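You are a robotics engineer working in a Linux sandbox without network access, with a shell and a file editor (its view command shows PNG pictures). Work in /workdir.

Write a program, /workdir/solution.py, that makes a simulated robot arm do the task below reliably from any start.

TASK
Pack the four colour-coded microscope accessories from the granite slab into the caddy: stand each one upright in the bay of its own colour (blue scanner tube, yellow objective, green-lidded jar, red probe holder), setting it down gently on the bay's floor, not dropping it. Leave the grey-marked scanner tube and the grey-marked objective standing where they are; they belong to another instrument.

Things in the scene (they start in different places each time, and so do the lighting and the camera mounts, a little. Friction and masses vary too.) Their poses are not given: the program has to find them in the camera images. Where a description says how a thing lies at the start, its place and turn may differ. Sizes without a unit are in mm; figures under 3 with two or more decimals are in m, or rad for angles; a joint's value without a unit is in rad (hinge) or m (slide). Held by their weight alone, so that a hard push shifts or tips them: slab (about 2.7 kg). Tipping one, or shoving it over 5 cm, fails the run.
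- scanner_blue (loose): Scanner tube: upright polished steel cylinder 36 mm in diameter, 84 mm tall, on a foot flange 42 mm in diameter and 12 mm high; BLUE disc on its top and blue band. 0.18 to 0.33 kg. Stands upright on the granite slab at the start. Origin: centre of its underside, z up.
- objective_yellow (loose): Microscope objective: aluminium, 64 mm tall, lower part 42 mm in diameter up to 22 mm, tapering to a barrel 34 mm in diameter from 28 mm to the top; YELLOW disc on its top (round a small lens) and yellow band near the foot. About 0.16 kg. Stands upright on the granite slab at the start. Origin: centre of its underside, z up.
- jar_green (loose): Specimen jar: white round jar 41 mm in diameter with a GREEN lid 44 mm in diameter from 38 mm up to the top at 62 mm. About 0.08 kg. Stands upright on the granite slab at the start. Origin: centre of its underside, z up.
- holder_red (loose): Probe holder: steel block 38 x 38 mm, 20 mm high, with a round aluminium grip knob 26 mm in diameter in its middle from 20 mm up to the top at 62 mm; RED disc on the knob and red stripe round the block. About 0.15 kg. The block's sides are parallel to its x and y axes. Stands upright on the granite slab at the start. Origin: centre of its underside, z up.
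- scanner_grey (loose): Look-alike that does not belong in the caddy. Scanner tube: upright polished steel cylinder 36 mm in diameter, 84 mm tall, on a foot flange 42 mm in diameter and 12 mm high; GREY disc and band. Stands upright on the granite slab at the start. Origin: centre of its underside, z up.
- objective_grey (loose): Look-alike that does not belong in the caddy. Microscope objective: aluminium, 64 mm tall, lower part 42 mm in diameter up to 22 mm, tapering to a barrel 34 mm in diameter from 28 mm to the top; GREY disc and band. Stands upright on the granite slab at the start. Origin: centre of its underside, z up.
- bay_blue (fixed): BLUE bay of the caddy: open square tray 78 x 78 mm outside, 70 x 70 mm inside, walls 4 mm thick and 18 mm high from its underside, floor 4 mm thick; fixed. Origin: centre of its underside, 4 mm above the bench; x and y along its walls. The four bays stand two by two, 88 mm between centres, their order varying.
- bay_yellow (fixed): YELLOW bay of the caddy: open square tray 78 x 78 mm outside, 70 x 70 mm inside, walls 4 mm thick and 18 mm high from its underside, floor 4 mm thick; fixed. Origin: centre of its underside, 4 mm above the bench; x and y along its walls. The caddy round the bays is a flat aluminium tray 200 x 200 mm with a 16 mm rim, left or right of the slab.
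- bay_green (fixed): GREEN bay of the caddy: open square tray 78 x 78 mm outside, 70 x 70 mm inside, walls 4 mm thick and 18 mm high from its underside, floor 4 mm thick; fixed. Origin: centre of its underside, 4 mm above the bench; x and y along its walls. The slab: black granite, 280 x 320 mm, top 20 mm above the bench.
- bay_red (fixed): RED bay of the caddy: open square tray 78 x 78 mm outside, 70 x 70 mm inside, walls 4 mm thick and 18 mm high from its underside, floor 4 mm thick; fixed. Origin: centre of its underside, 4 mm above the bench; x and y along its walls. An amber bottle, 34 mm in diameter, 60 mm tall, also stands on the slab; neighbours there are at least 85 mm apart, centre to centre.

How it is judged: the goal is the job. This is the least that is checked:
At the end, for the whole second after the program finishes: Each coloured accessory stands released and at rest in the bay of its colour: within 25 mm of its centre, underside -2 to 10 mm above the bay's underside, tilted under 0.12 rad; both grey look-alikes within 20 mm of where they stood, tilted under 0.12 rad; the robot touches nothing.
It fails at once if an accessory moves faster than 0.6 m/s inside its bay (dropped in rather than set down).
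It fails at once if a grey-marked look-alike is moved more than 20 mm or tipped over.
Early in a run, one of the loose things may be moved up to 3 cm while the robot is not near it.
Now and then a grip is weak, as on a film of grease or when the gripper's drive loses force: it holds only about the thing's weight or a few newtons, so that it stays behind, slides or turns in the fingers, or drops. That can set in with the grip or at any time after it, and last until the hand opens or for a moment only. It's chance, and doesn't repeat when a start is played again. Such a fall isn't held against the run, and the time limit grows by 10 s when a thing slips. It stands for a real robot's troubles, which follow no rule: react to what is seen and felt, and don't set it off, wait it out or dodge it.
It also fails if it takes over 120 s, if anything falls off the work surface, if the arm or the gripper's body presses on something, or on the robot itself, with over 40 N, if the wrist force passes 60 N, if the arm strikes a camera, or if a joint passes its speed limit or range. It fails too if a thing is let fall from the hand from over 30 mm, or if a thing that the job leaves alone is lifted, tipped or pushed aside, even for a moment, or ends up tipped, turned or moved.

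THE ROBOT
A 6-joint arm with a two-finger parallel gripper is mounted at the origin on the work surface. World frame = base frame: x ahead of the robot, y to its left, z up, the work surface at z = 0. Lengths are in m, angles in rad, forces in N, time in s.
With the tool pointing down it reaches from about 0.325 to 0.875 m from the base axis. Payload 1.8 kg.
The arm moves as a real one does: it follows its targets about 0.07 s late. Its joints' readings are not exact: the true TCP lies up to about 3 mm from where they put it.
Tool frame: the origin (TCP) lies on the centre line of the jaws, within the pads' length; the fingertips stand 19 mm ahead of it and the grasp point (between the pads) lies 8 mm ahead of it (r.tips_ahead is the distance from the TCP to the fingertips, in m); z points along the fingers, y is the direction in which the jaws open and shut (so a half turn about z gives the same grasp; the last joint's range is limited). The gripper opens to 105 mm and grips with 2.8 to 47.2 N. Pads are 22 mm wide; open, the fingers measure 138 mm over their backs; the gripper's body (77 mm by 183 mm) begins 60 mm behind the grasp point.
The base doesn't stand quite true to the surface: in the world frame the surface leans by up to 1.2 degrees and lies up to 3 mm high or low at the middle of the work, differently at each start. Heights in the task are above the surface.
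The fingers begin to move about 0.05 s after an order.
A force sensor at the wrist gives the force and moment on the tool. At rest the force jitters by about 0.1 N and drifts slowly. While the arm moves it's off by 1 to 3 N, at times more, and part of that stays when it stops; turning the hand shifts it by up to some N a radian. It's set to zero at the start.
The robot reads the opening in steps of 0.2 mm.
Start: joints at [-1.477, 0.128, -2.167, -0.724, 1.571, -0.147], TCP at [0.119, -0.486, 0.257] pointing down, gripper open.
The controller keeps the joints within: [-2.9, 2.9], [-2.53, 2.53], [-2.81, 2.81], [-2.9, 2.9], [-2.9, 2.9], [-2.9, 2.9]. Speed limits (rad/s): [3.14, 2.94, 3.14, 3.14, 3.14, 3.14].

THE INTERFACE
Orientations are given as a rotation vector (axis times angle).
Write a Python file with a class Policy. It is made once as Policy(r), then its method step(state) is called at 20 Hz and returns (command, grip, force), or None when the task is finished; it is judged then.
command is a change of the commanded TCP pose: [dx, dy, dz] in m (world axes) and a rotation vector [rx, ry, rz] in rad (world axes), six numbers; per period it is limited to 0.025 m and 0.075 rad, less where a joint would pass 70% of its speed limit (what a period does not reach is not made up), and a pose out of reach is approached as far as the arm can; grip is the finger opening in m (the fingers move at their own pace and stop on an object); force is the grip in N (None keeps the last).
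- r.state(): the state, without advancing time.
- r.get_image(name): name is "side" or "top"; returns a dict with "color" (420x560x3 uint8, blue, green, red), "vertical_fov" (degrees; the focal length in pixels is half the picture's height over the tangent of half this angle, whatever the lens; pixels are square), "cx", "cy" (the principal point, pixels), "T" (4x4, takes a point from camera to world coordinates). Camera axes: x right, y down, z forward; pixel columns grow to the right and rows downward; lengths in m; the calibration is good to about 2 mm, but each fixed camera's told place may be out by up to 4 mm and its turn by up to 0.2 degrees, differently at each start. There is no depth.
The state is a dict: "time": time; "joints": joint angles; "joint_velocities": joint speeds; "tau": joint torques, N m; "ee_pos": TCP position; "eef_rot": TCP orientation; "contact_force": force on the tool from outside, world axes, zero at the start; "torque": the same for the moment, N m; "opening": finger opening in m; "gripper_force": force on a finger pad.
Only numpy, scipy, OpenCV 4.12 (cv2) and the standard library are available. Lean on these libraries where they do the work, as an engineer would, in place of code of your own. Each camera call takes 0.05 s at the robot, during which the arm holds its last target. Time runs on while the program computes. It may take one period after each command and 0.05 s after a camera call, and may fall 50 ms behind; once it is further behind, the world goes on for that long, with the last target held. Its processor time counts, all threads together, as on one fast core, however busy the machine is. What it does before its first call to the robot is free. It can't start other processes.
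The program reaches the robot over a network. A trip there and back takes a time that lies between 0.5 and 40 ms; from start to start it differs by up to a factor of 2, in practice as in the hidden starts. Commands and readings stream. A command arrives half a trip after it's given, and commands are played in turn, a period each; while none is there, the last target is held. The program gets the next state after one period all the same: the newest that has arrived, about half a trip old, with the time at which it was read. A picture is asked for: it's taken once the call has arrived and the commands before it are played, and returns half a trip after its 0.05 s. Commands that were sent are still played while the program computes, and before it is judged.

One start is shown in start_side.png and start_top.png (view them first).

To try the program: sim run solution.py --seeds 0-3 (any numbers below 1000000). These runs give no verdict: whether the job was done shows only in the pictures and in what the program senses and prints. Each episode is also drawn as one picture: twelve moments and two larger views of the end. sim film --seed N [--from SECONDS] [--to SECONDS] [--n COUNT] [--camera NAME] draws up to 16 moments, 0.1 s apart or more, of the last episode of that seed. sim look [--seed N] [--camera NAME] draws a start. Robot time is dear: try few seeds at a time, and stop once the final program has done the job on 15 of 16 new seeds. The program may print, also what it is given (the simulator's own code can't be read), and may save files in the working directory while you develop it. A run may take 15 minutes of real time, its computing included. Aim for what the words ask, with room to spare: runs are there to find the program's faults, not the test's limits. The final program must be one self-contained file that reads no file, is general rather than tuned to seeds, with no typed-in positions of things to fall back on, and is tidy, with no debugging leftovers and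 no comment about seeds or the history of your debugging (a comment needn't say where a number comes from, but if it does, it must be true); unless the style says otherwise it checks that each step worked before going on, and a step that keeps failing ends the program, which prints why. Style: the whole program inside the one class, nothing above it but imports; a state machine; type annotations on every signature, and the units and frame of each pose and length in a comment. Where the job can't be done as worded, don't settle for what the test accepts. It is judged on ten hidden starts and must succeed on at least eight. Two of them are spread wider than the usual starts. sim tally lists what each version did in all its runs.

View /workdir/start_side.png

View /workdir/start_top.png

```bash
cd /workdir; ls -la; sim --help; sim run --help; sim look --help; sim film --help; python3 -V; nproc
```

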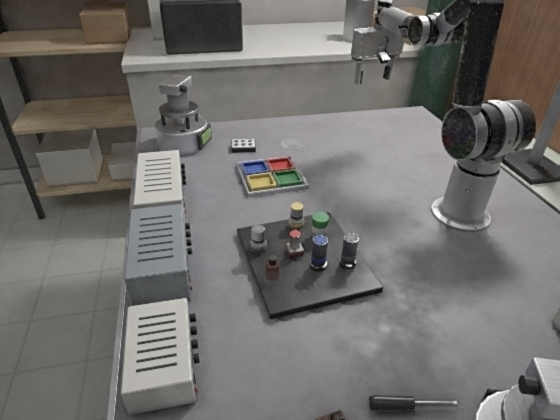

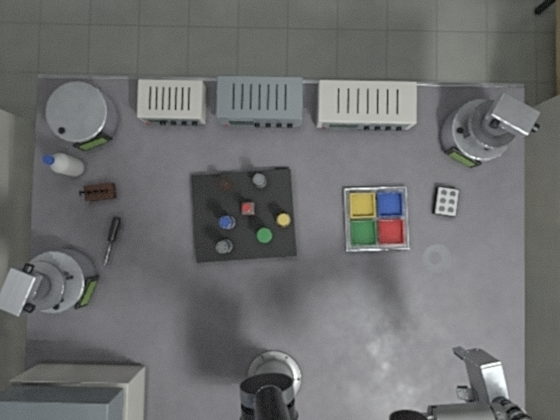

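```text
total 616
drwxr-xr-x  3 agent agent   4096 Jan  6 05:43 .
drwxr-xr-x 23 root  root    4096 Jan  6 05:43 ..
drwxr-xr-x  2 agent agent   4096 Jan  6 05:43 pics
-rw-r--r--  1 agent agent 304360 Jan  1  1970 start_side.png
-rw-r--r--  1 agent agent 308863 Jan  1  1970 start_top.png
usage: sim [-h] {run,look,film,tally} ...

positional arguments:
  {run,look,film,tally}

options:
  -h, --help            show this help message and exit
usage: sim run [-h] [--seeds SEEDS] [--film] program

positional arguments:
  program

options:
  -h, --help     show this help message and exit
  --seeds SEEDS
  --film
usage: sim look [-h] [--seed SEED] [--camera CAMERA]

options:
  -h, --help       show this help message and exit
  --seed SEED
  --camera CAMERA
usage: sim film [-h] [--seed SEED] [--from START] [--to STOP] [--n N]
                [--camera CAMERA]

options:
  -h, --help       show this help message and exit
  --seed SEED
  --from START
  --to STOP
  --n N
  --camera CAMERA
Python 3.13.15
4
```

```bash
cd /workdir; mkdir -p data; cat > probe.py <<'E'
import numpy as np, pickle, time, os
class Policy:
    def __init__(s, r):
        s.r=r
    def step(s, st):
        r=s.r
        print(st, [a for a in dir(r) if not a.startswith('_')], r.tips_ahead)
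        d={'st':st,'top':[r.get_image('top') for _ in range(4)],'side':[r.get_image('side') for _ in range(4)]}
        for n in ('top','side'): print(n,{k:v for k,v in d[n][0].items() if k!='color'})
        pickle.dump(d,open('data/p_%d.pkl'%time.time_ns(),'wb'))
        return None
E
sim run probe.py --seeds 0-7; ls data pics; sim tally
```

```text
seed 0: ran (1.87 s)
  peaks (forces smoothed over 0.04 s; joint_speed as a share of its limit): {'wrist_N': 0.01, 'joint_speed': 0.0}
  printed:
    {'time': 0.0, 'joints': array([-1.47669941,  0.12879901, -2.16789664, -0.72374126,  1.57079789,
           -0.14670521]), 'joint_velocities': array([ 7.43837969e-04, -5.40431363e-04, -1.59774353e-03, -1.31484580e-03,
           -1.21506209e-03, -3.87583067e-06]), 'tau': array([-6.44328691e-02, -2.52874871e+01,  1.27944167e+01, -3.30839940e+00,
            8.82395549e-04,  5.45246044e-03]), 'ee_pos': array([ 0.1192009 , -0.485038  ,  0.25658461]), 'eef_rot': array([-2.47094409e+00,  1.93757400e+00,  2.33019394e-03]), 'contact_force': array([0., 0., 0.]), 'torque': array([-6.45475072e-05, -9.08204048e-04,  5.49382074e-04]), 'gripper_force': 0.0, 'opening': 0.105399} ['PlanningError', 'get_image', 'state', 'tips_ahead'] 0.019
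    top {'vertical_fov': 58.36032464763436, 'cx': 280.1131833737555, 'cy': 211.74276232511733, 'T': array([[-0.00593654, -0.99788837,  0.06468039,  0.47176608],
           [-0.99994401,  0.00649051,  0.00835805, -0.04426919],
           [-0.00876021, -0.06462715, -0.99787103,  1.18766717],
           [ 0.        ,  0.        ,  0.        ,  1.        ]])}
    side {'vertical_fov': 52.097365284523285, 'cx': 279.39037773612966, 'cy': 212.6864102374222, 'T': array([[-0.97428823,  0.1166473 , -0.19275853,  0.76846386],
           [ 0.22449202,  0.57522157, -0.78658978,  0.8648585 ],
           [ 0.01912529, -0.80963792, -0.58661799,  0.72037908],
           [ 0.        ,  0.        ,  0.        ,  1.        ]])}
seed 1: ran (1.82 s)
  peaks (forces smoothed over 0.04 s; joint_speed as a share of its limit): {'wrist_N': 0.01, 'joint_speed': 0.0}
  printed:
    {'time': 0.0, 'joints': array([-1.47670997,  0.12881067, -2.16789342, -0.72374386,  1.57079047,
           -0.14669833]), 'joint_velocities': array([-0.00029956,  0.00047127, -0.00094976,  0.00136763,  0.00179738,
            0.00126813]), 'tau': array([ 2.97488794e-01, -1.67790616e+01,  1.27053602e+01, -3.29713090e+00,
            3.10557018e-02,  1.30250217e-02]), 'ee_pos': array([ 0.11919447, -0.48504099,  0.25658081]), 'eef_rot': array([-2.47092788e+00,  1.93759607e+00,  2.34494108e-03]), 'contact_force': array([0., 0., 0.]), 'torque': array([0.0105266 , 0.00701733, 0.00396654]), 'gripper_force': 0.0, 'opening': 0.105399} ['PlanningError', 'get_image', 'state', 'tips_ahead'] 0.019
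    top {'vertical_fov': 58.36032464763436, 'cx': 280.1131833737555, 'cy': 211.74276232511733, 'T': array([[-2.02221853e-02, -9.98096305e-01,  5.82651672e-02,
             4.76343281e-01],
           [-9.99795346e-01,  2.01543295e-02, -1.75207465e-03,
            -1.99045802e-02],
           [ 5.74443856e-04, -5.82886738e-02, -9.98299605e-01,
             1.20884834e+00],
           [ 0.00000000e+00,  0.00000000e+00,  0.00000000e+00,
             1.00000000e+00]])}
    side {'vertical_fov': 52.097365284523285, 'cx': 279.39037773612966, 'cy': 212.6864102374222, 'T': array([[-0.96764316,  0.14875049, -0.20381367,  0.77964653],
           [ 0.25230774,  0.56163258, -0.7879782 ,  0.88814932],
           [-0.00274374, -0.81390548, -0.58099083,  0.71700998],
           [ 0.        ,  0.        ,  0.        ,  1.        ]])}
seed 2: ran (1.84 s)
  peaks (forces smoothed over 0.04 s; joint_speed as a share of its limit): {'wrist_N': 0.01, 'joint_speed': 0.0}
  printed:
    {'time': 0.0, 'joints': array([-1.47669038,  0.12879932, -2.16790017, -0.72374142,  1.57079794,
           -0.14669619]), 'joint_velocities': array([-0.00044426, -0.00056414,  0.00077181, -0.00017075,  0.00094925,
           -0.00149489]), 'tau': array([-1.45863903e-01, -1.65205888e+01,  1.28146994e+01, -3.31002052e+00,
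           -1.39318849e-03, -1.00447835e-02]), 'ee_pos': array([ 0.11920515, -0.4850355 ,  0.25658293]), 'eef_rot': array([-2.47094198e+00,  1.93757234e+00,  2.33412759e-03]), 'contact_force': array([0., 0., 0.]), 'torque': array([-0.0001616 ,  0.00152929,  0.00115322]), 'gripper_force': 0.0, 'opening': 0.105399} ['PlanningError', 'get_image', 'state', 'tips_ahead'] 0.019
    top {'vertical_fov': 58.36032464763436, 'cx': 280.1131833737555, 'cy': 211.74276232511733, 'T': array([[ 0.01486394, -0.99722006,  0.0730152 ,  0.46174056],
           [-0.99981241, -0.01573003, -0.01130108, -0.02011475],
           [ 0.01241819, -0.07283353, -0.9972668 ,  1.21014988],
           [ 0.        ,  0.        ,  0.        ,  1.        ]])}
    side {'vertical_fov': 52.097365284523285, 'cx': 279.39037773612966, 'cy': 212.6864102374222, 'T': array([[-0.97771879,  0.12360118, -0.16967241,  0.76081808],
           [ 0.20988065,  0.59102438, -0.77887117,  0.8796569 ],
           [ 0.00401114, -0.79712793, -0.60379713,  0.75622903],
           [ 0.        ,  0.        ,  0.        ,  1.        ]])}
seed 3: ran (1.8 s)
  peaks (forces smoothed over 0.04 s; joint_speed as a share of its limit): {'wrist_N': 0.01, 'joint_speed': 0.0}
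  printed:
    {'time': 0.0, 'joints': array([-1.47668573,  0.12880722, -2.16789591, -0.72374236,  1.57081155,
           -0.14669964]), 'joint_velocities': array([-5.39407697e-04,  8.84195596e-04, -2.87362041e-05,  1.01121536e-03,
           -4.41290502e-04, -9.47930996e-04]), 'tau': array([-3.58326974e-01, -1.67402096e+01,  1.92783438e+01, -3.28664596e+00,
           -8.24833428e-03, -2.27261121e-03]), 'ee_pos': array([ 0.11921024, -0.48503646,  0.25658111]), 'eef_rot': array([-2.47094091e+00,  1.93755537e+00,  2.32154155e-03]), 'contact_force': array([0., 0., 0.]), 'torque': array([-0.00828701,  0.00129797,  0.0063174 ]), 'gripper_force': 0.0, 'opening': 0.105399} ['PlanningError', 'get_image', 'state', 'tips_ahead'] 0.019
    top {'vertical_fov': 58.36032464763436, 'cx': 280.1131833737555, 'cy': 211.74276232511733, 'T': array([[ 0.02359703, -0.99792353,  0.05993177,  0.45523792],
           [-0.99960106, -0.02262106,  0.01691152, -0.02720828],
           [-0.01552068, -0.06030692, -0.99805921,  1.20840079],
           [ 0.        ,  0.        ,  0.        ,  1.        ]])}
    side {'vertical_fov': 52.097365284523285, 'cx': 279.39037773612966, 'cy': 212.6864102374222, 'T': array([[-0.97520882,  0.13391753, -0.17616431,  0.73369359],
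           [ 0.22101888,  0.55031081, -0.80517617,  0.89066855],
           [-0.01088208, -0.82415054, -0.56626625,  0.71455082],
           [ 0.        ,  0.        ,  0.        ,  1.        ]])}
seed 4: ran (1.85 s)
  peaks (forces smoothed over 0.04 s; joint_speed as a share of its limit): {'wrist_N': 0.01, 'joint_speed': 0.0}
  printed:
    {'time': 0.0, 'joints': array([-1.47670695,  0.12881336, -2.16789042, -0.72374006,  1.57079366,
           -0.14669993]), 'joint_velocities': array([-0.00028559,  0.00049229, -0.0002459 , -0.0007555 , -0.0007013 ,
            0.0002533 ]), 'tau': array([ 2.33162340e-01, -2.57589189e+01,  1.92023826e+01, -3.29177421e+00,
            1.01683451e-03, -7.42358945e-03]), 'ee_pos': array([ 0.1191966 , -0.48504099,  0.25658004]), 'eef_rot': array([-2.47092864e+00,  1.93758746e+00,  2.34508634e-03]), 'contact_force': array([0., 0., 0.]), 'torque': array([ 0.00147005, -0.00274948,  0.01286624]), 'gripper_force': 0.0, 'opening': 0.105399} ['PlanningError', 'get_image', 'state', 'tips_ahead'] 0.019
    top {'vertical_fov': 58.36032464763436, 'cx': 280.1131833737555, 'cy': 211.74276232511733, 'T': array([[ 0.01321875, -0.9976726 ,  0.06689284,  0.47124317],
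           [-0.99984768, -0.01242578,  0.01225651, -0.02975698],
           [-0.01139679, -0.06704467, -0.99768488,  1.21594021],
           [ 0.        ,  0.        ,  0.        ,  1.        ]])}
    side {'vertical_fov': 52.097365284523285, 'cx': 279.39037773612966, 'cy': 212.6864102374222, 'T': array([[-0.962044  ,  0.14606414, -0.2305138 ,  0.79210474],
           [ 0.27242513,  0.56355446, -0.77986596,  0.86350322],
           [ 0.01599663, -0.81306312, -0.58195572,  0.73345723],
           [ 0.        ,  0.        ,  0.        ,  1.        ]])}
seed 5: ran (1.82 s)
  peaks (forces smoothed over 0.04 s; joint_speed as a share of its limit): {'wrist_N': 0.01, 'joint_speed': 0.0}
  printed:
    {'time': 0.0, 'joints': array([-1.47669409,  0.12879338, -2.16790395, -0.7237456 ,  1.57080051,
           -0.14670288]), 'joint_velocities': array([ 0.00046706,  0.00162485, -0.00080819, -0.00210687,  0.00026997,
           -0.00030557]), 'tau': array([-1.09401348e-01, -2.51591732e+01,  1.94398500e+01, -3.30154300e+00,
           -1.43895555e-02,  6.35901434e-03]), 'ee_pos': array([ 0.1192038 , -0.4850353 ,  0.25658504]), 'eef_rot': array([-2.47094710e+00,  1.93757041e+00,  2.32434007e-03]), 'contact_force': array([0., 0., 0.]), 'torque': array([-0.01238235, -0.00435501, -0.00105639]), 'gripper_force': 0.0, 'opening': 0.105399} ['PlanningError', 'get_image', 'state', 'tips_ahead'] 0.019
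    top {'vertical_fov': 58.36032464763436, 'cx': 280.1131833737555, 'cy': 211.74276232511733, 'T': array([[-1.48578434e-02, -9.98137975e-01,  5.91593450e-02,
             4.65682369e-01],
           [-9.99889475e-01,  1.48003588e-02, -1.40976999e-03,
            -2.93346089e-02],
           [ 5.31565427e-04, -5.91737526e-02, -9.98247557e-01,
             1.19835301e+00],
           [ 0.00000000e+00,  0.00000000e+00,  0.00000000e+00,
             1.00000000e+00]])}
    side {'vertical_fov': 52.097365284523285, 'cx': 279.39037773612966, 'cy': 212.6864102374222, 'T': array([[-0.97015202,  0.15519832, -0.18632911,  0.75212955],
           [ 0.24192044,  0.5664406 , -0.7877941 ,  0.87164005],
           [-0.01671994, -0.80935686, -0.58707914,  0.74091474],
           [ 0.        ,  0.        ,  0.        ,  1.        ]])}
seed 6: ran (1.82 s)
  peaks (forces smoothed over 0.04 s; joint_speed as a share of its limit): {'wrist_N': 0.01, 'joint_speed': 0.0}
  printed:
    {'time': 0.0, 'joints': array([-1.47671001,  0.12880386, -2.16789597, -0.72374295,  1.5707879 ,
           -0.14669693]), 'joint_velocities': array([-0.00068524,  0.00134435, -0.00047994, -0.00068256, -0.00019317,
            0.00070323]), 'tau': array([ 2.14832024e-01, -2.55298145e+01,  1.27361257e+01, -3.28511976e+00,
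            2.81591129e-02,  6.35189039e-03]), 'ee_pos': array([ 0.11919384, -0.48503995,  0.25658286]), 'eef_rot': array([-2.47092980e+00,  1.93760044e+00,  2.34425573e-03]), 'contact_force': array([0., 0., 0.]), 'torque': array([ 0.00153153, -0.00828646,  0.00571382]), 'gripper_force': 0.0, 'opening': 0.105399} ['PlanningError', 'get_image', 'state', 'tips_ahead'] 0.019
    top {'vertical_fov': 58.36032464763436, 'cx': 280.1131833737555, 'cy': 211.74276232511733, 'T': array([[ 0.01194613, -0.99935989,  0.03372088,  0.5104194 ],
           [-0.99992613, -0.01186364,  0.00264526, -0.03941157],
           [-0.00224351, -0.03374999, -0.99942779,  1.20297904],
           [ 0.        ,  0.        ,  0.        ,  1.        ]])}
    side {'vertical_fov': 52.097365284523285, 'cx': 279.39037773612966, 'cy': 212.6864102374222, 'T': array([[-0.97007093,  0.10813242, -0.21741611,  0.77947017],
           [ 0.24023974,  0.55761965, -0.79457234,  0.8689996 ],
           [ 0.03531646, -0.82302352, -0.56690832,  0.72169912],
           [ 0.        ,  0.        ,  0.        ,  1.        ]])}
seed 7: ran (1.82 s)
  peaks (forces smoothed over 0.04 s; joint_speed as a share of its limit): {'wrist_N': 0.01, 'joint_speed': 0.0}
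  printed:
    {'time': 0.0, 'joints': array([-1.47669172,  0.12879777, -2.16790319, -0.7237469 ,  1.57080394,
           -0.14670242]), 'joint_velocities': array([-6.41203877e-04,  5.96747842e-05,  8.11291980e-05,  2.75061431e-04,
            1.08580191e-03, -1.00117434e-03]), 'tau': array([-2.64440073e-01, -2.51786029e+01,  1.94188218e+01, -3.27964197e+00,
           -1.71739402e-02, -1.93729631e-02]), 'ee_pos': array([ 0.11920567, -0.48503542,  0.25658347]), 'eef_rot': array([-2.47094575e+00,  1.93756556e+00,  2.32295758e-03]), 'contact_force': array([0., 0., 0.]), 'torque': array([ 0.00976497, -0.00340366, -0.00901604]), 'gripper_force': 0.0, 'opening': 0.105399} ['PlanningError', 'get_image', 'state', 'tips_ahead'] 0.019
    top {'vertical_fov': 58.36032464763436, 'cx': 280.1131833737555, 'cy': 211.74276232511733, 'T': array([[ 0.02913829, -0.9959697 ,  0.08482525,  0.44245896],
           [-0.9991141 , -0.02644194,  0.03273907, -0.04895142],
           [-0.03036418, -0.08570406, -0.99585784,  1.19157537],
           [ 0.        ,  0.        ,  0.        ,  1.        ]])}
    side {'vertical_fov': 52.097365284523285, 'cx': 279.39037773612966, 'cy': 212.6864102374222, 'T': array([[-0.96584202,  0.18048485, -0.18594198,  0.74337421],
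           [ 0.25760705,  0.59102752, -0.76441159,  0.85549257],
           [-0.02806788, -0.7862008 , -0.61733338,  0.74478911],
           [ 0.        ,  0.        ,  0.        ,  1.        ]])}
8 run
data:
p_1799214235791952620.pkl
p_1799214235808933926.pkl
p_1799214236023938548.pkl
p_1799214236155315300.pkl
p_1799214239743280544.pkl
p_1799214239791676946.pkl
p_1799214239899952670.pkl
p_1799214239907832854.pkl

pics:
version 1, probe.py: 8 runs, on seeds 0-7; peak wrist force 0 N, highest fall 0 mm, largest shift of a thing to be left alone 0 mm
The program as it stands hasn't run.
```

```bash
cd /workdir; cat > view.py <<'E'
import pickle,glob,cv2,numpy as np
def proj(im,P):
    f=210/np.tan(np.radians(im['vertical_fov'])/2);T=im['T'];c=(np.asarray(P)-T[:3,3])@T[:3,:3]
    return np.stack([f*c[...,0]/c[...,2]+im['cx'],f*c[...,1]/c[...,2]+im['cy']],-1)
D=[pickle.load(open(f,'rb')) for f in sorted(glob.glob('data/p_*'))]
if __name__=='__main__':
  for n in ('top','side'):
    t=[]
    for d in D:
        a=np.mean([i['color'] for i in d[n]],0).astype(np.uint8)
        c=a[130:300,120:460] if n=='top' else a[130:370,170:430]
        t.append(cv2.resize(c,None,fx=2.5 if n=='top' else 2,fy=2.5 if n=='top' else 2,interpolation=cv2.INTER_CUBIC))
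    k=2 if n=='top' else 4
    cv2.imwrite(f'v_{n}.png',np.vstack([np.hstack(t[i:i+k]) for i in range(0,8,k)]))
    print(np.std([i['color'] for i in d[n]],0).mean())
E
python3 view.py
```

View /workdir/v_top.png

View /workdir/v_side.png

```text
1.7718363838055597
1.1430809679295375
```

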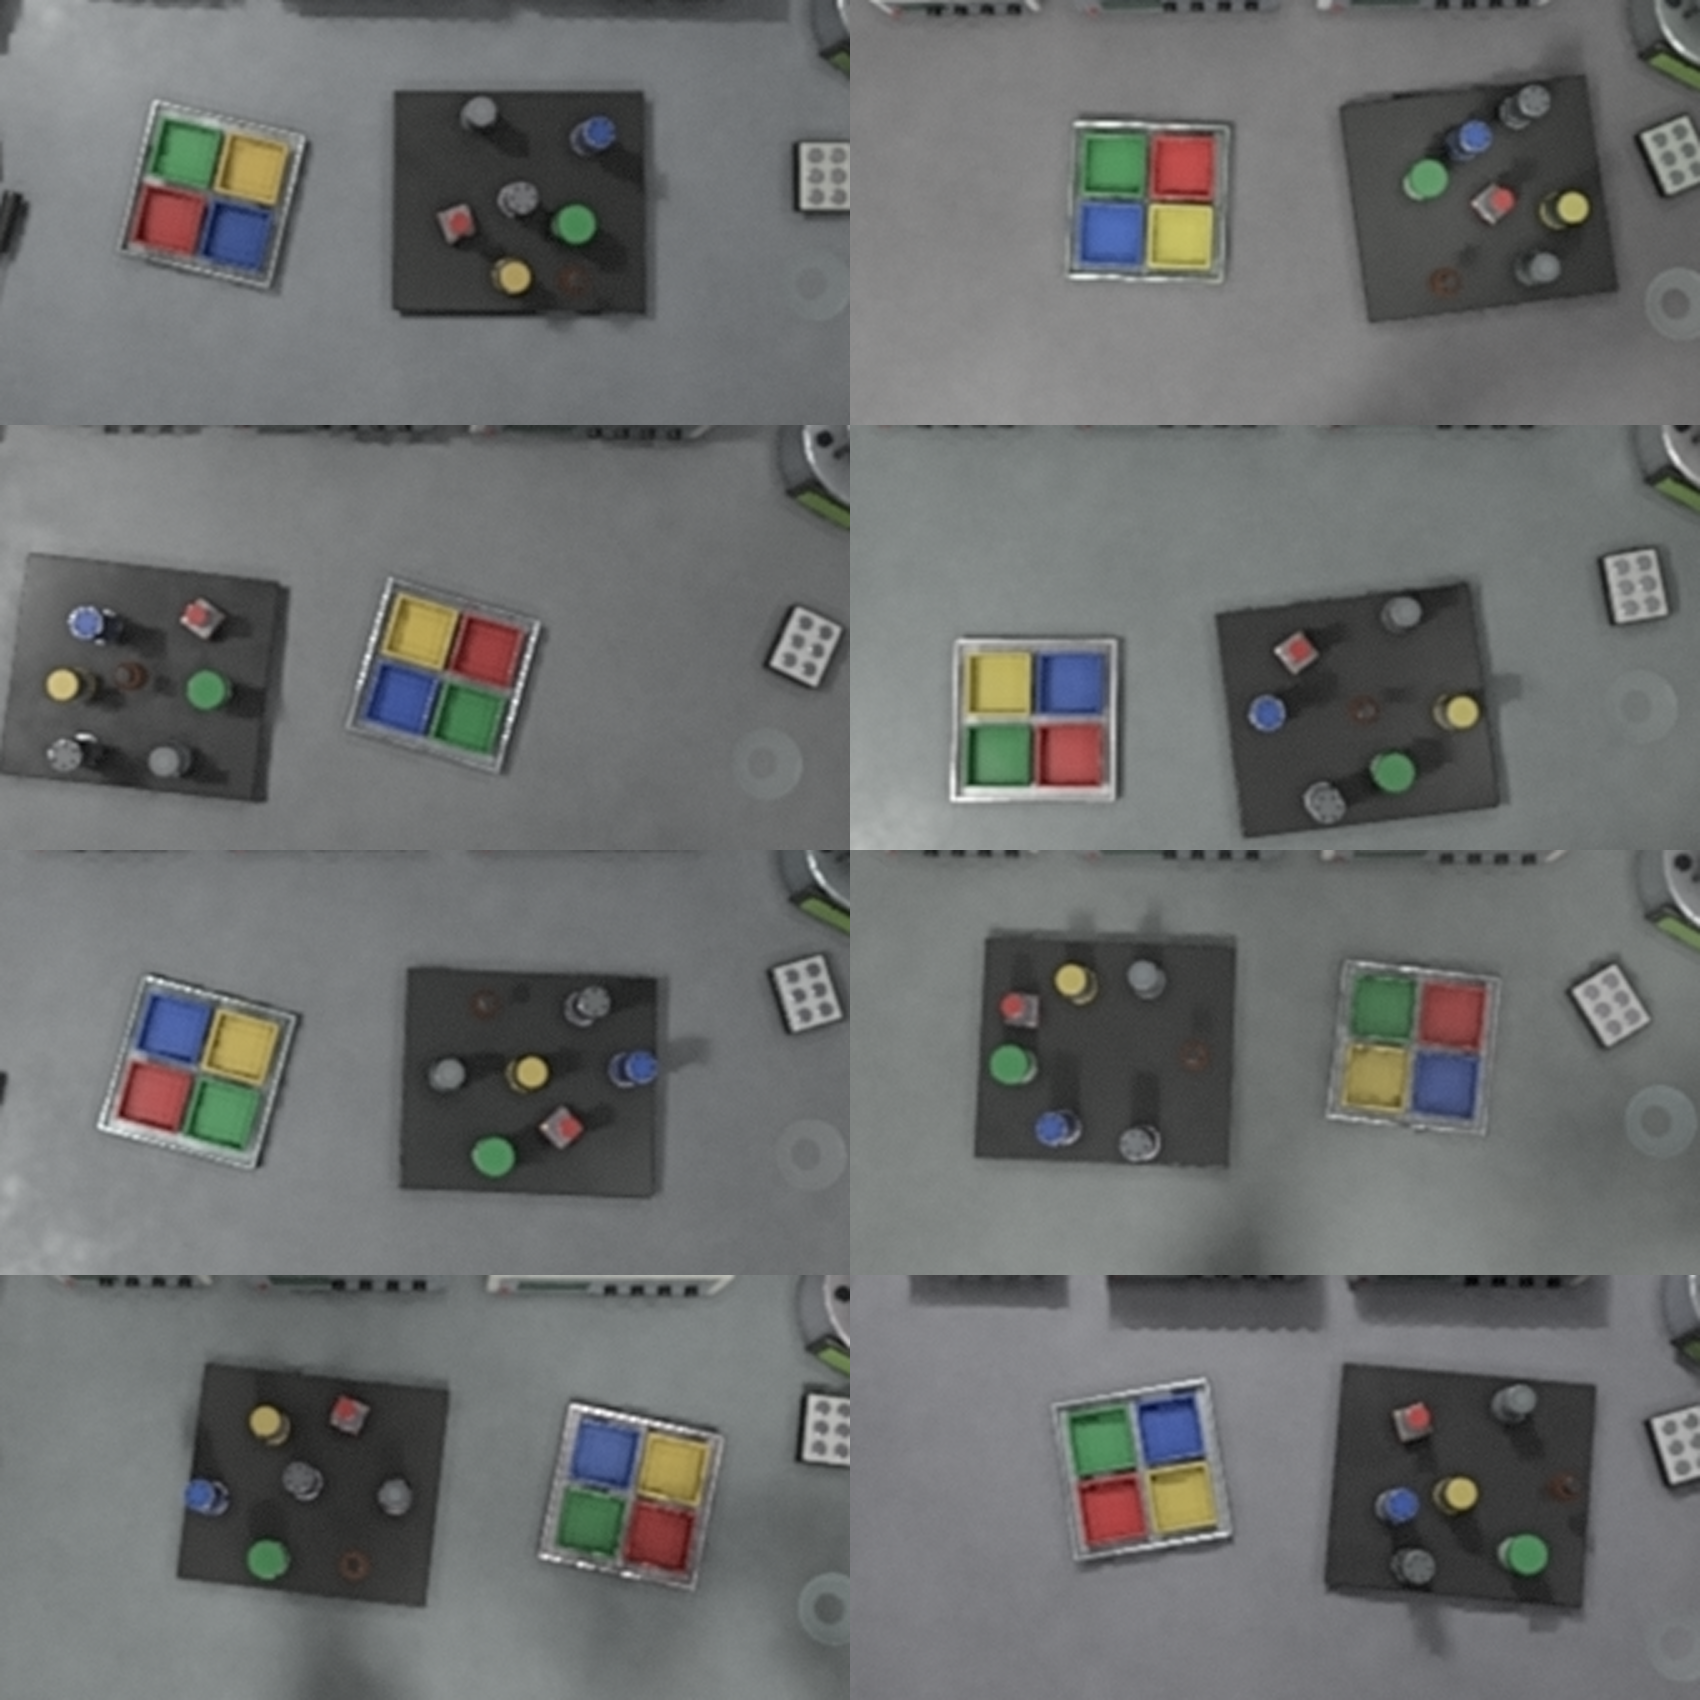

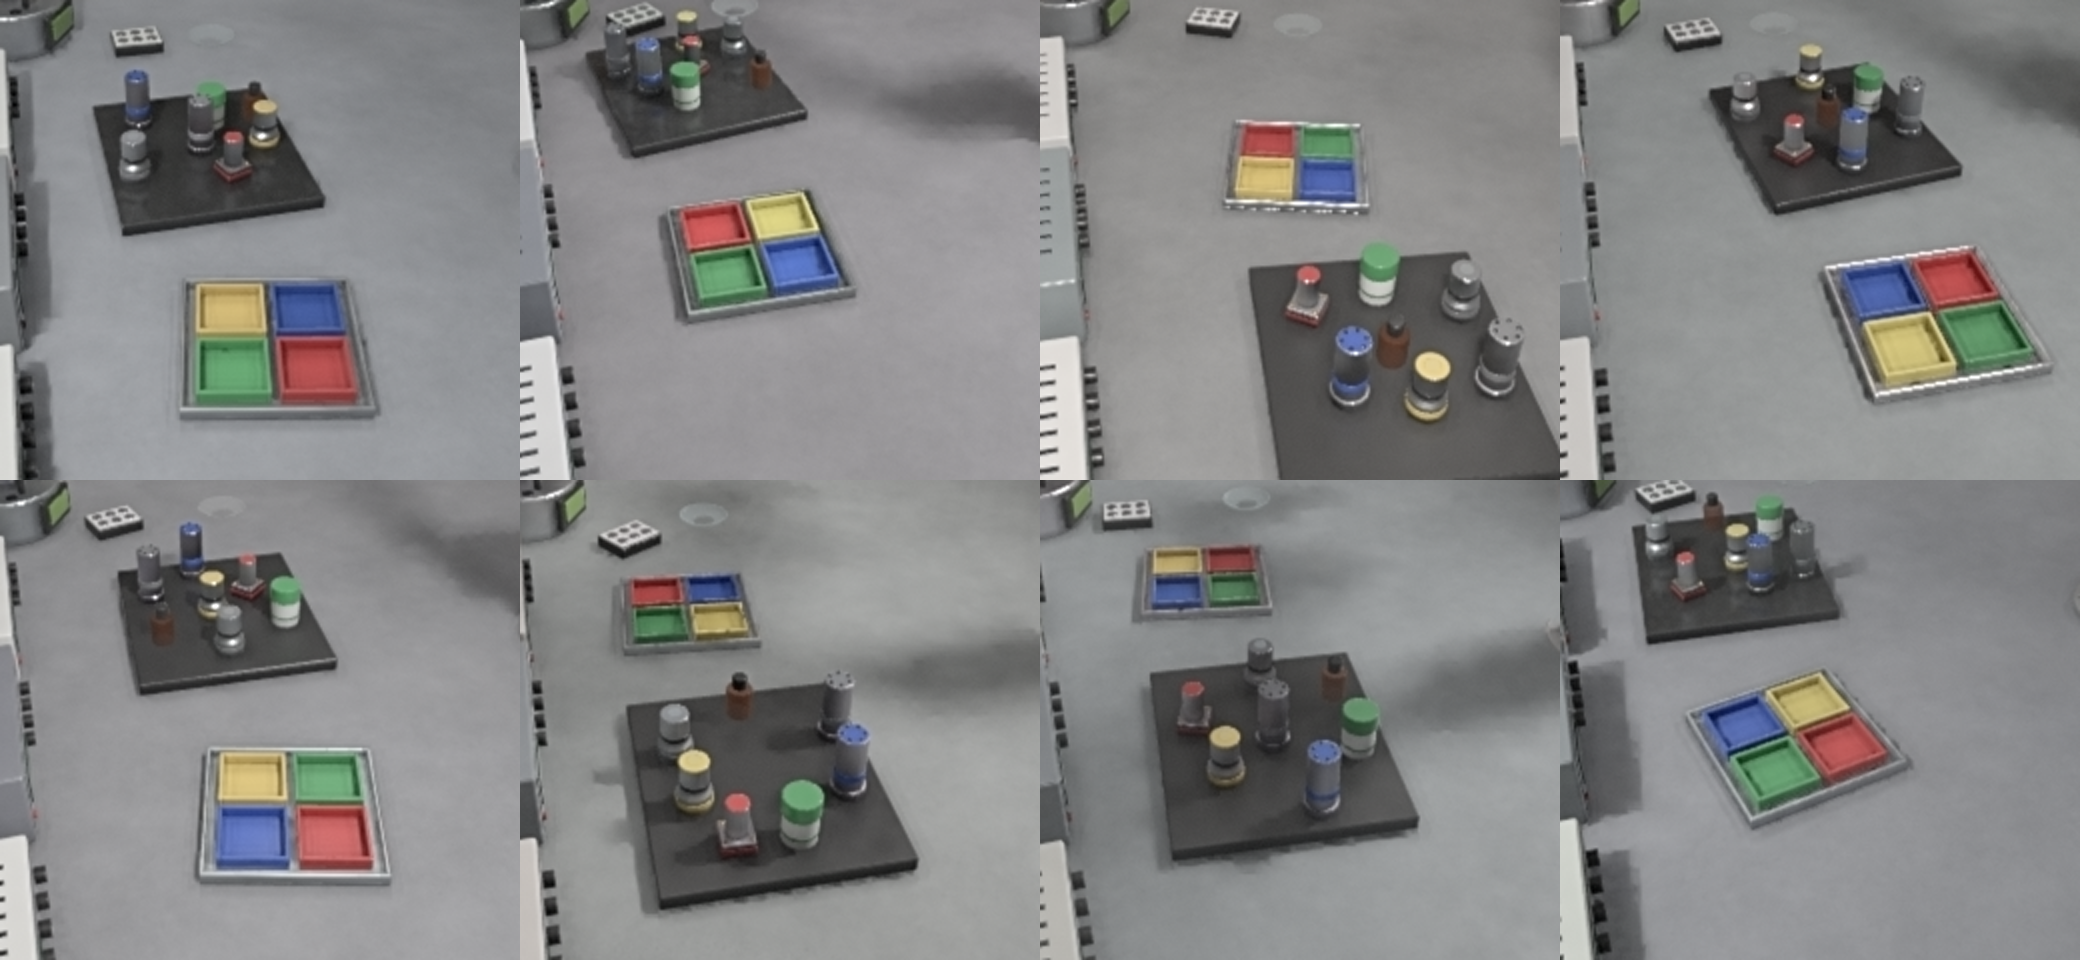

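```bash
cd /workdir; cat > an1.py <<'E'
from view import *
def rect(im,col,z,res=0.001):
    xs=np.arange(0.3,0.85,res);ys=np.arange(-0.5,0.5,res)
    X,Y=np.meshgrid(xs,ys,indexing='ij');uv=proj(im,np.stack([X,Y,np.full_like(X,z)],-1)).astype(np.float32)
    return cv2.remap(col,uv[...,0],uv[...,1],cv2.INTER_LINEAR)
H={'red':(0,.062),'yellow':(24,.064),'green':(66,.062),'blue':(112,.084)}
for d in D:
    print()
    out={}
    for n in ('top','side'):
        col=np.mean([i['color'] for i in d[n]],0).astype(np.uint8)
        R=rect(d[n][0],col,0.022);hsv=cv2.cvtColor(R,cv2.COLOR_BGR2HSV).astype(int)
        for k,(h,_) in H.items():
            m=((abs((hsv[...,0]-h+90)%180-90)<14)&(hsv[...,1]>70)).astype(np.uint8)
            c=max(cv2.findContours(m,cv2.RETR_EXTERNAL,cv2.CHAIN_APPROX_NONE)[0],key=cv2.contourArea)
            (a,b),wh,ang=cv2.minAreaRect(c)
            out[n,k]=np.array([300+b,a-500]);out[n,k,'c']=(np.round(wh),np.median(hsv[int(b)-20:int(b)+20,int(a)-20:int(a)+20].reshape(-1,3),0))
    for k in H: print(k,out['top',k].round(1),(out['side',k]-out['top',k]).round(1),out['top',k,'c'],out['side',k,'c'])
d=D[2];cv2.imwrite('z.png',np.hstack([cv2.resize(np.mean([i['color'] for i in d['top']],0).astype(np.uint8)[180:295,115:245],None,fx=7,fy=7,interpolation=cv2.INTER_CUBIC),cv2.resize(np.mean([i['color'] for i in d['side']],0).astype(np.uint8)[240:355,280:420],None,fx=7,fy=7,interpolation=cv2.INTER_CUBIC)]))
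E
python3 an1.py
```

View /workdir/z.png

```text

red [502. 288.] [ 2.3 11.1] (array([86., 81.]), array([  0., 139., 162.])) (array([93., 83.]), array([  0., 141., 182.]))
yellow [568.8 184.3] [-0.5  6.7] (array([89., 81.]), array([ 23., 131., 184.])) (array([87., 79.]), array([ 22., 110., 207.]))
green [587.5 269.8] [ 1.  11.1] (array([79., 74.]), array([ 65., 101., 149.])) (array([87., 74.]), array([ 66.,  97., 166.]))
blue [483.1 200.4] [1.1 7.5] (array([85., 80.]), array([112., 138., 138.])) (array([82., 82.]), array([112., 145., 155.]))

red [596.5  65. ] [ 2.5 -1.7] (array([85., 89.]), array([  1., 152., 187.])) (array([89., 88.]), array([  0., 142., 204.]))
yellow [510.1  66.9] [47.5  1.5] (array([81., 90.]), array([ 28., 124., 196.])) (array([173.,  79.]), array([ 10., 112., 156.]))
green [601.4 151.8] [4.1 6. ] (array([78., 84.]), array([ 65., 110., 148.])) (array([87., 73.]), array([ 65.,  90., 166.]))
blue [514.2 157. ] [2.6 3.7] (array([83., 84.]), array([111., 144., 179.])) (array([93., 90.]), array([112., 140., 198.]))

red [ 523.8 -141.5] [ 5.5 16.6] (array([88., 80.]), array([  0., 147., 149.])) (array([83., 80.]), array([  0., 143., 174.]))
yellow [548.2 -57.2] [ 4.4 14.8] (array([92., 81.]), array([ 24., 136., 183.])) (array([97., 80.]), array([ 22., 111., 213.]))
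green [ 438.8 -120.4] [ 6.3 17.4] (array([78., 74.]), array([ 66., 113., 123.])) (array([70., 69.]), array([ 64.,  91., 146.]))
blue [462.3 -34.9] [ 6.3 16.8] (array([86., 79.]), array([113., 147., 150.])) (array([95., 78.]), array([113., 137., 172.]))

red [395. 192.] [-5.  -0.5] (array([78., 86.]), array([  0., 131., 174.])) (array([90., 91.]), array([  0., 148., 186.]))
yellow [483.  278.5] [-47.7  -1.1] (array([81., 78.]), array([ 26., 119., 188.])) (array([182.,  90.]), array([ 31.5,  93. , 139. ]))
green [394.5 279. ] [-3.5  1.5] (array([76., 71.]), array([ 65.,  89., 142.])) (array([80., 81.]), array([ 65.,  92., 148.]))
blue [483.  190.5] [-5.5 -0.5] (array([76., 85.]), array([112., 131., 158.])) (array([85., 84.]), array([112., 138., 168.]))

red [489.8 277.6] [0.6 3.2] (array([82., 78.]), array([  0., 130., 175.])) (array([92., 79.]), array([  0., 121., 206.]))
yellow [548.4 168.8] [3.8 1.7] (array([86., 86.]), array([ 24., 125., 186.])) (array([80., 79.]), array([ 22., 105., 217.]))
green [466.3 192. ] [-1.6  0.9] (array([79., 78.]), array([ 66., 101., 148.])) (array([69., 72.]), array([ 66.,  87., 169.]))
blue [574.4 255.7] [0.9 3.7] (array([85., 81.]), array([112., 135., 166.])) (array([88., 80.]), array([113., 119., 194.]))

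red [ 603.9 -288.4] [-0.4  5.1] (array([80., 82.]), array([  0., 129., 144.])) (array([85., 85.]), array([  0., 145., 162.]))
yellow [ 526.8 -192.7] [ 0.7 12.3] (array([78., 82.]), array([ 25., 115., 157.])) (array([92., 84.]), array([ 24., 110., 181.]))
green [ 612.4 -200.9] [ 1.1 12.1] (array([72., 72.]), array([ 65.,  91., 114.])) (array([86., 71.]), array([ 65.,  94., 130.]))
blue [ 515.7 -280.6] [-1.3  2. ] (array([78., 76.]), array([113., 111., 132.])) (array([77., 80.]), array([113., 145., 129.]))

red [ 486.2 -342.9] [5.9 3.7] (array([85., 85.]), array([  0., 148., 131.])) (array([82., 87.]), array([  0., 130., 132.]))
yellow [ 569.5 -360.2] [4.8 2.2] (array([82., 91.]), array([ 24., 132., 172.])) (array([70., 86.]), array([ 22., 104., 174.]))
green [ 500.5 -256.1] [5.9 1.8] (array([73., 74.]), array([ 65., 102., 112.])) (array([63., 67.]), array([ 65.,  82., 117.]))
blue [ 586.6 -272.8] [ 9.2 13.8] (array([78., 86.]), array([112., 122., 148.])) (array([92., 78.]), array([112., 128., 149.]))

red [502.6 161.1] [2.2 4.1] (array([86., 85.]), array([  0., 153., 172.])) (array([90., 96.]), array([  0., 134., 186.]))
yellow [515.8  78.9] [3.9 6.4] (array([83., 84.]), array([ 25., 128., 180.])) (array([87., 93.]), array([ 25., 101., 195.]))
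green [588.2 180.4] [2.5 3.7] (array([76., 76.]), array([ 66., 105., 142.])) (array([75., 86.]), array([ 66.,  92., 159.]))
blue [607.4  94.6] [2.3 2. ] (array([88., 79.]), array([113., 142., 161.])) (array([85., 91.]), array([113., 129., 174.]))
```

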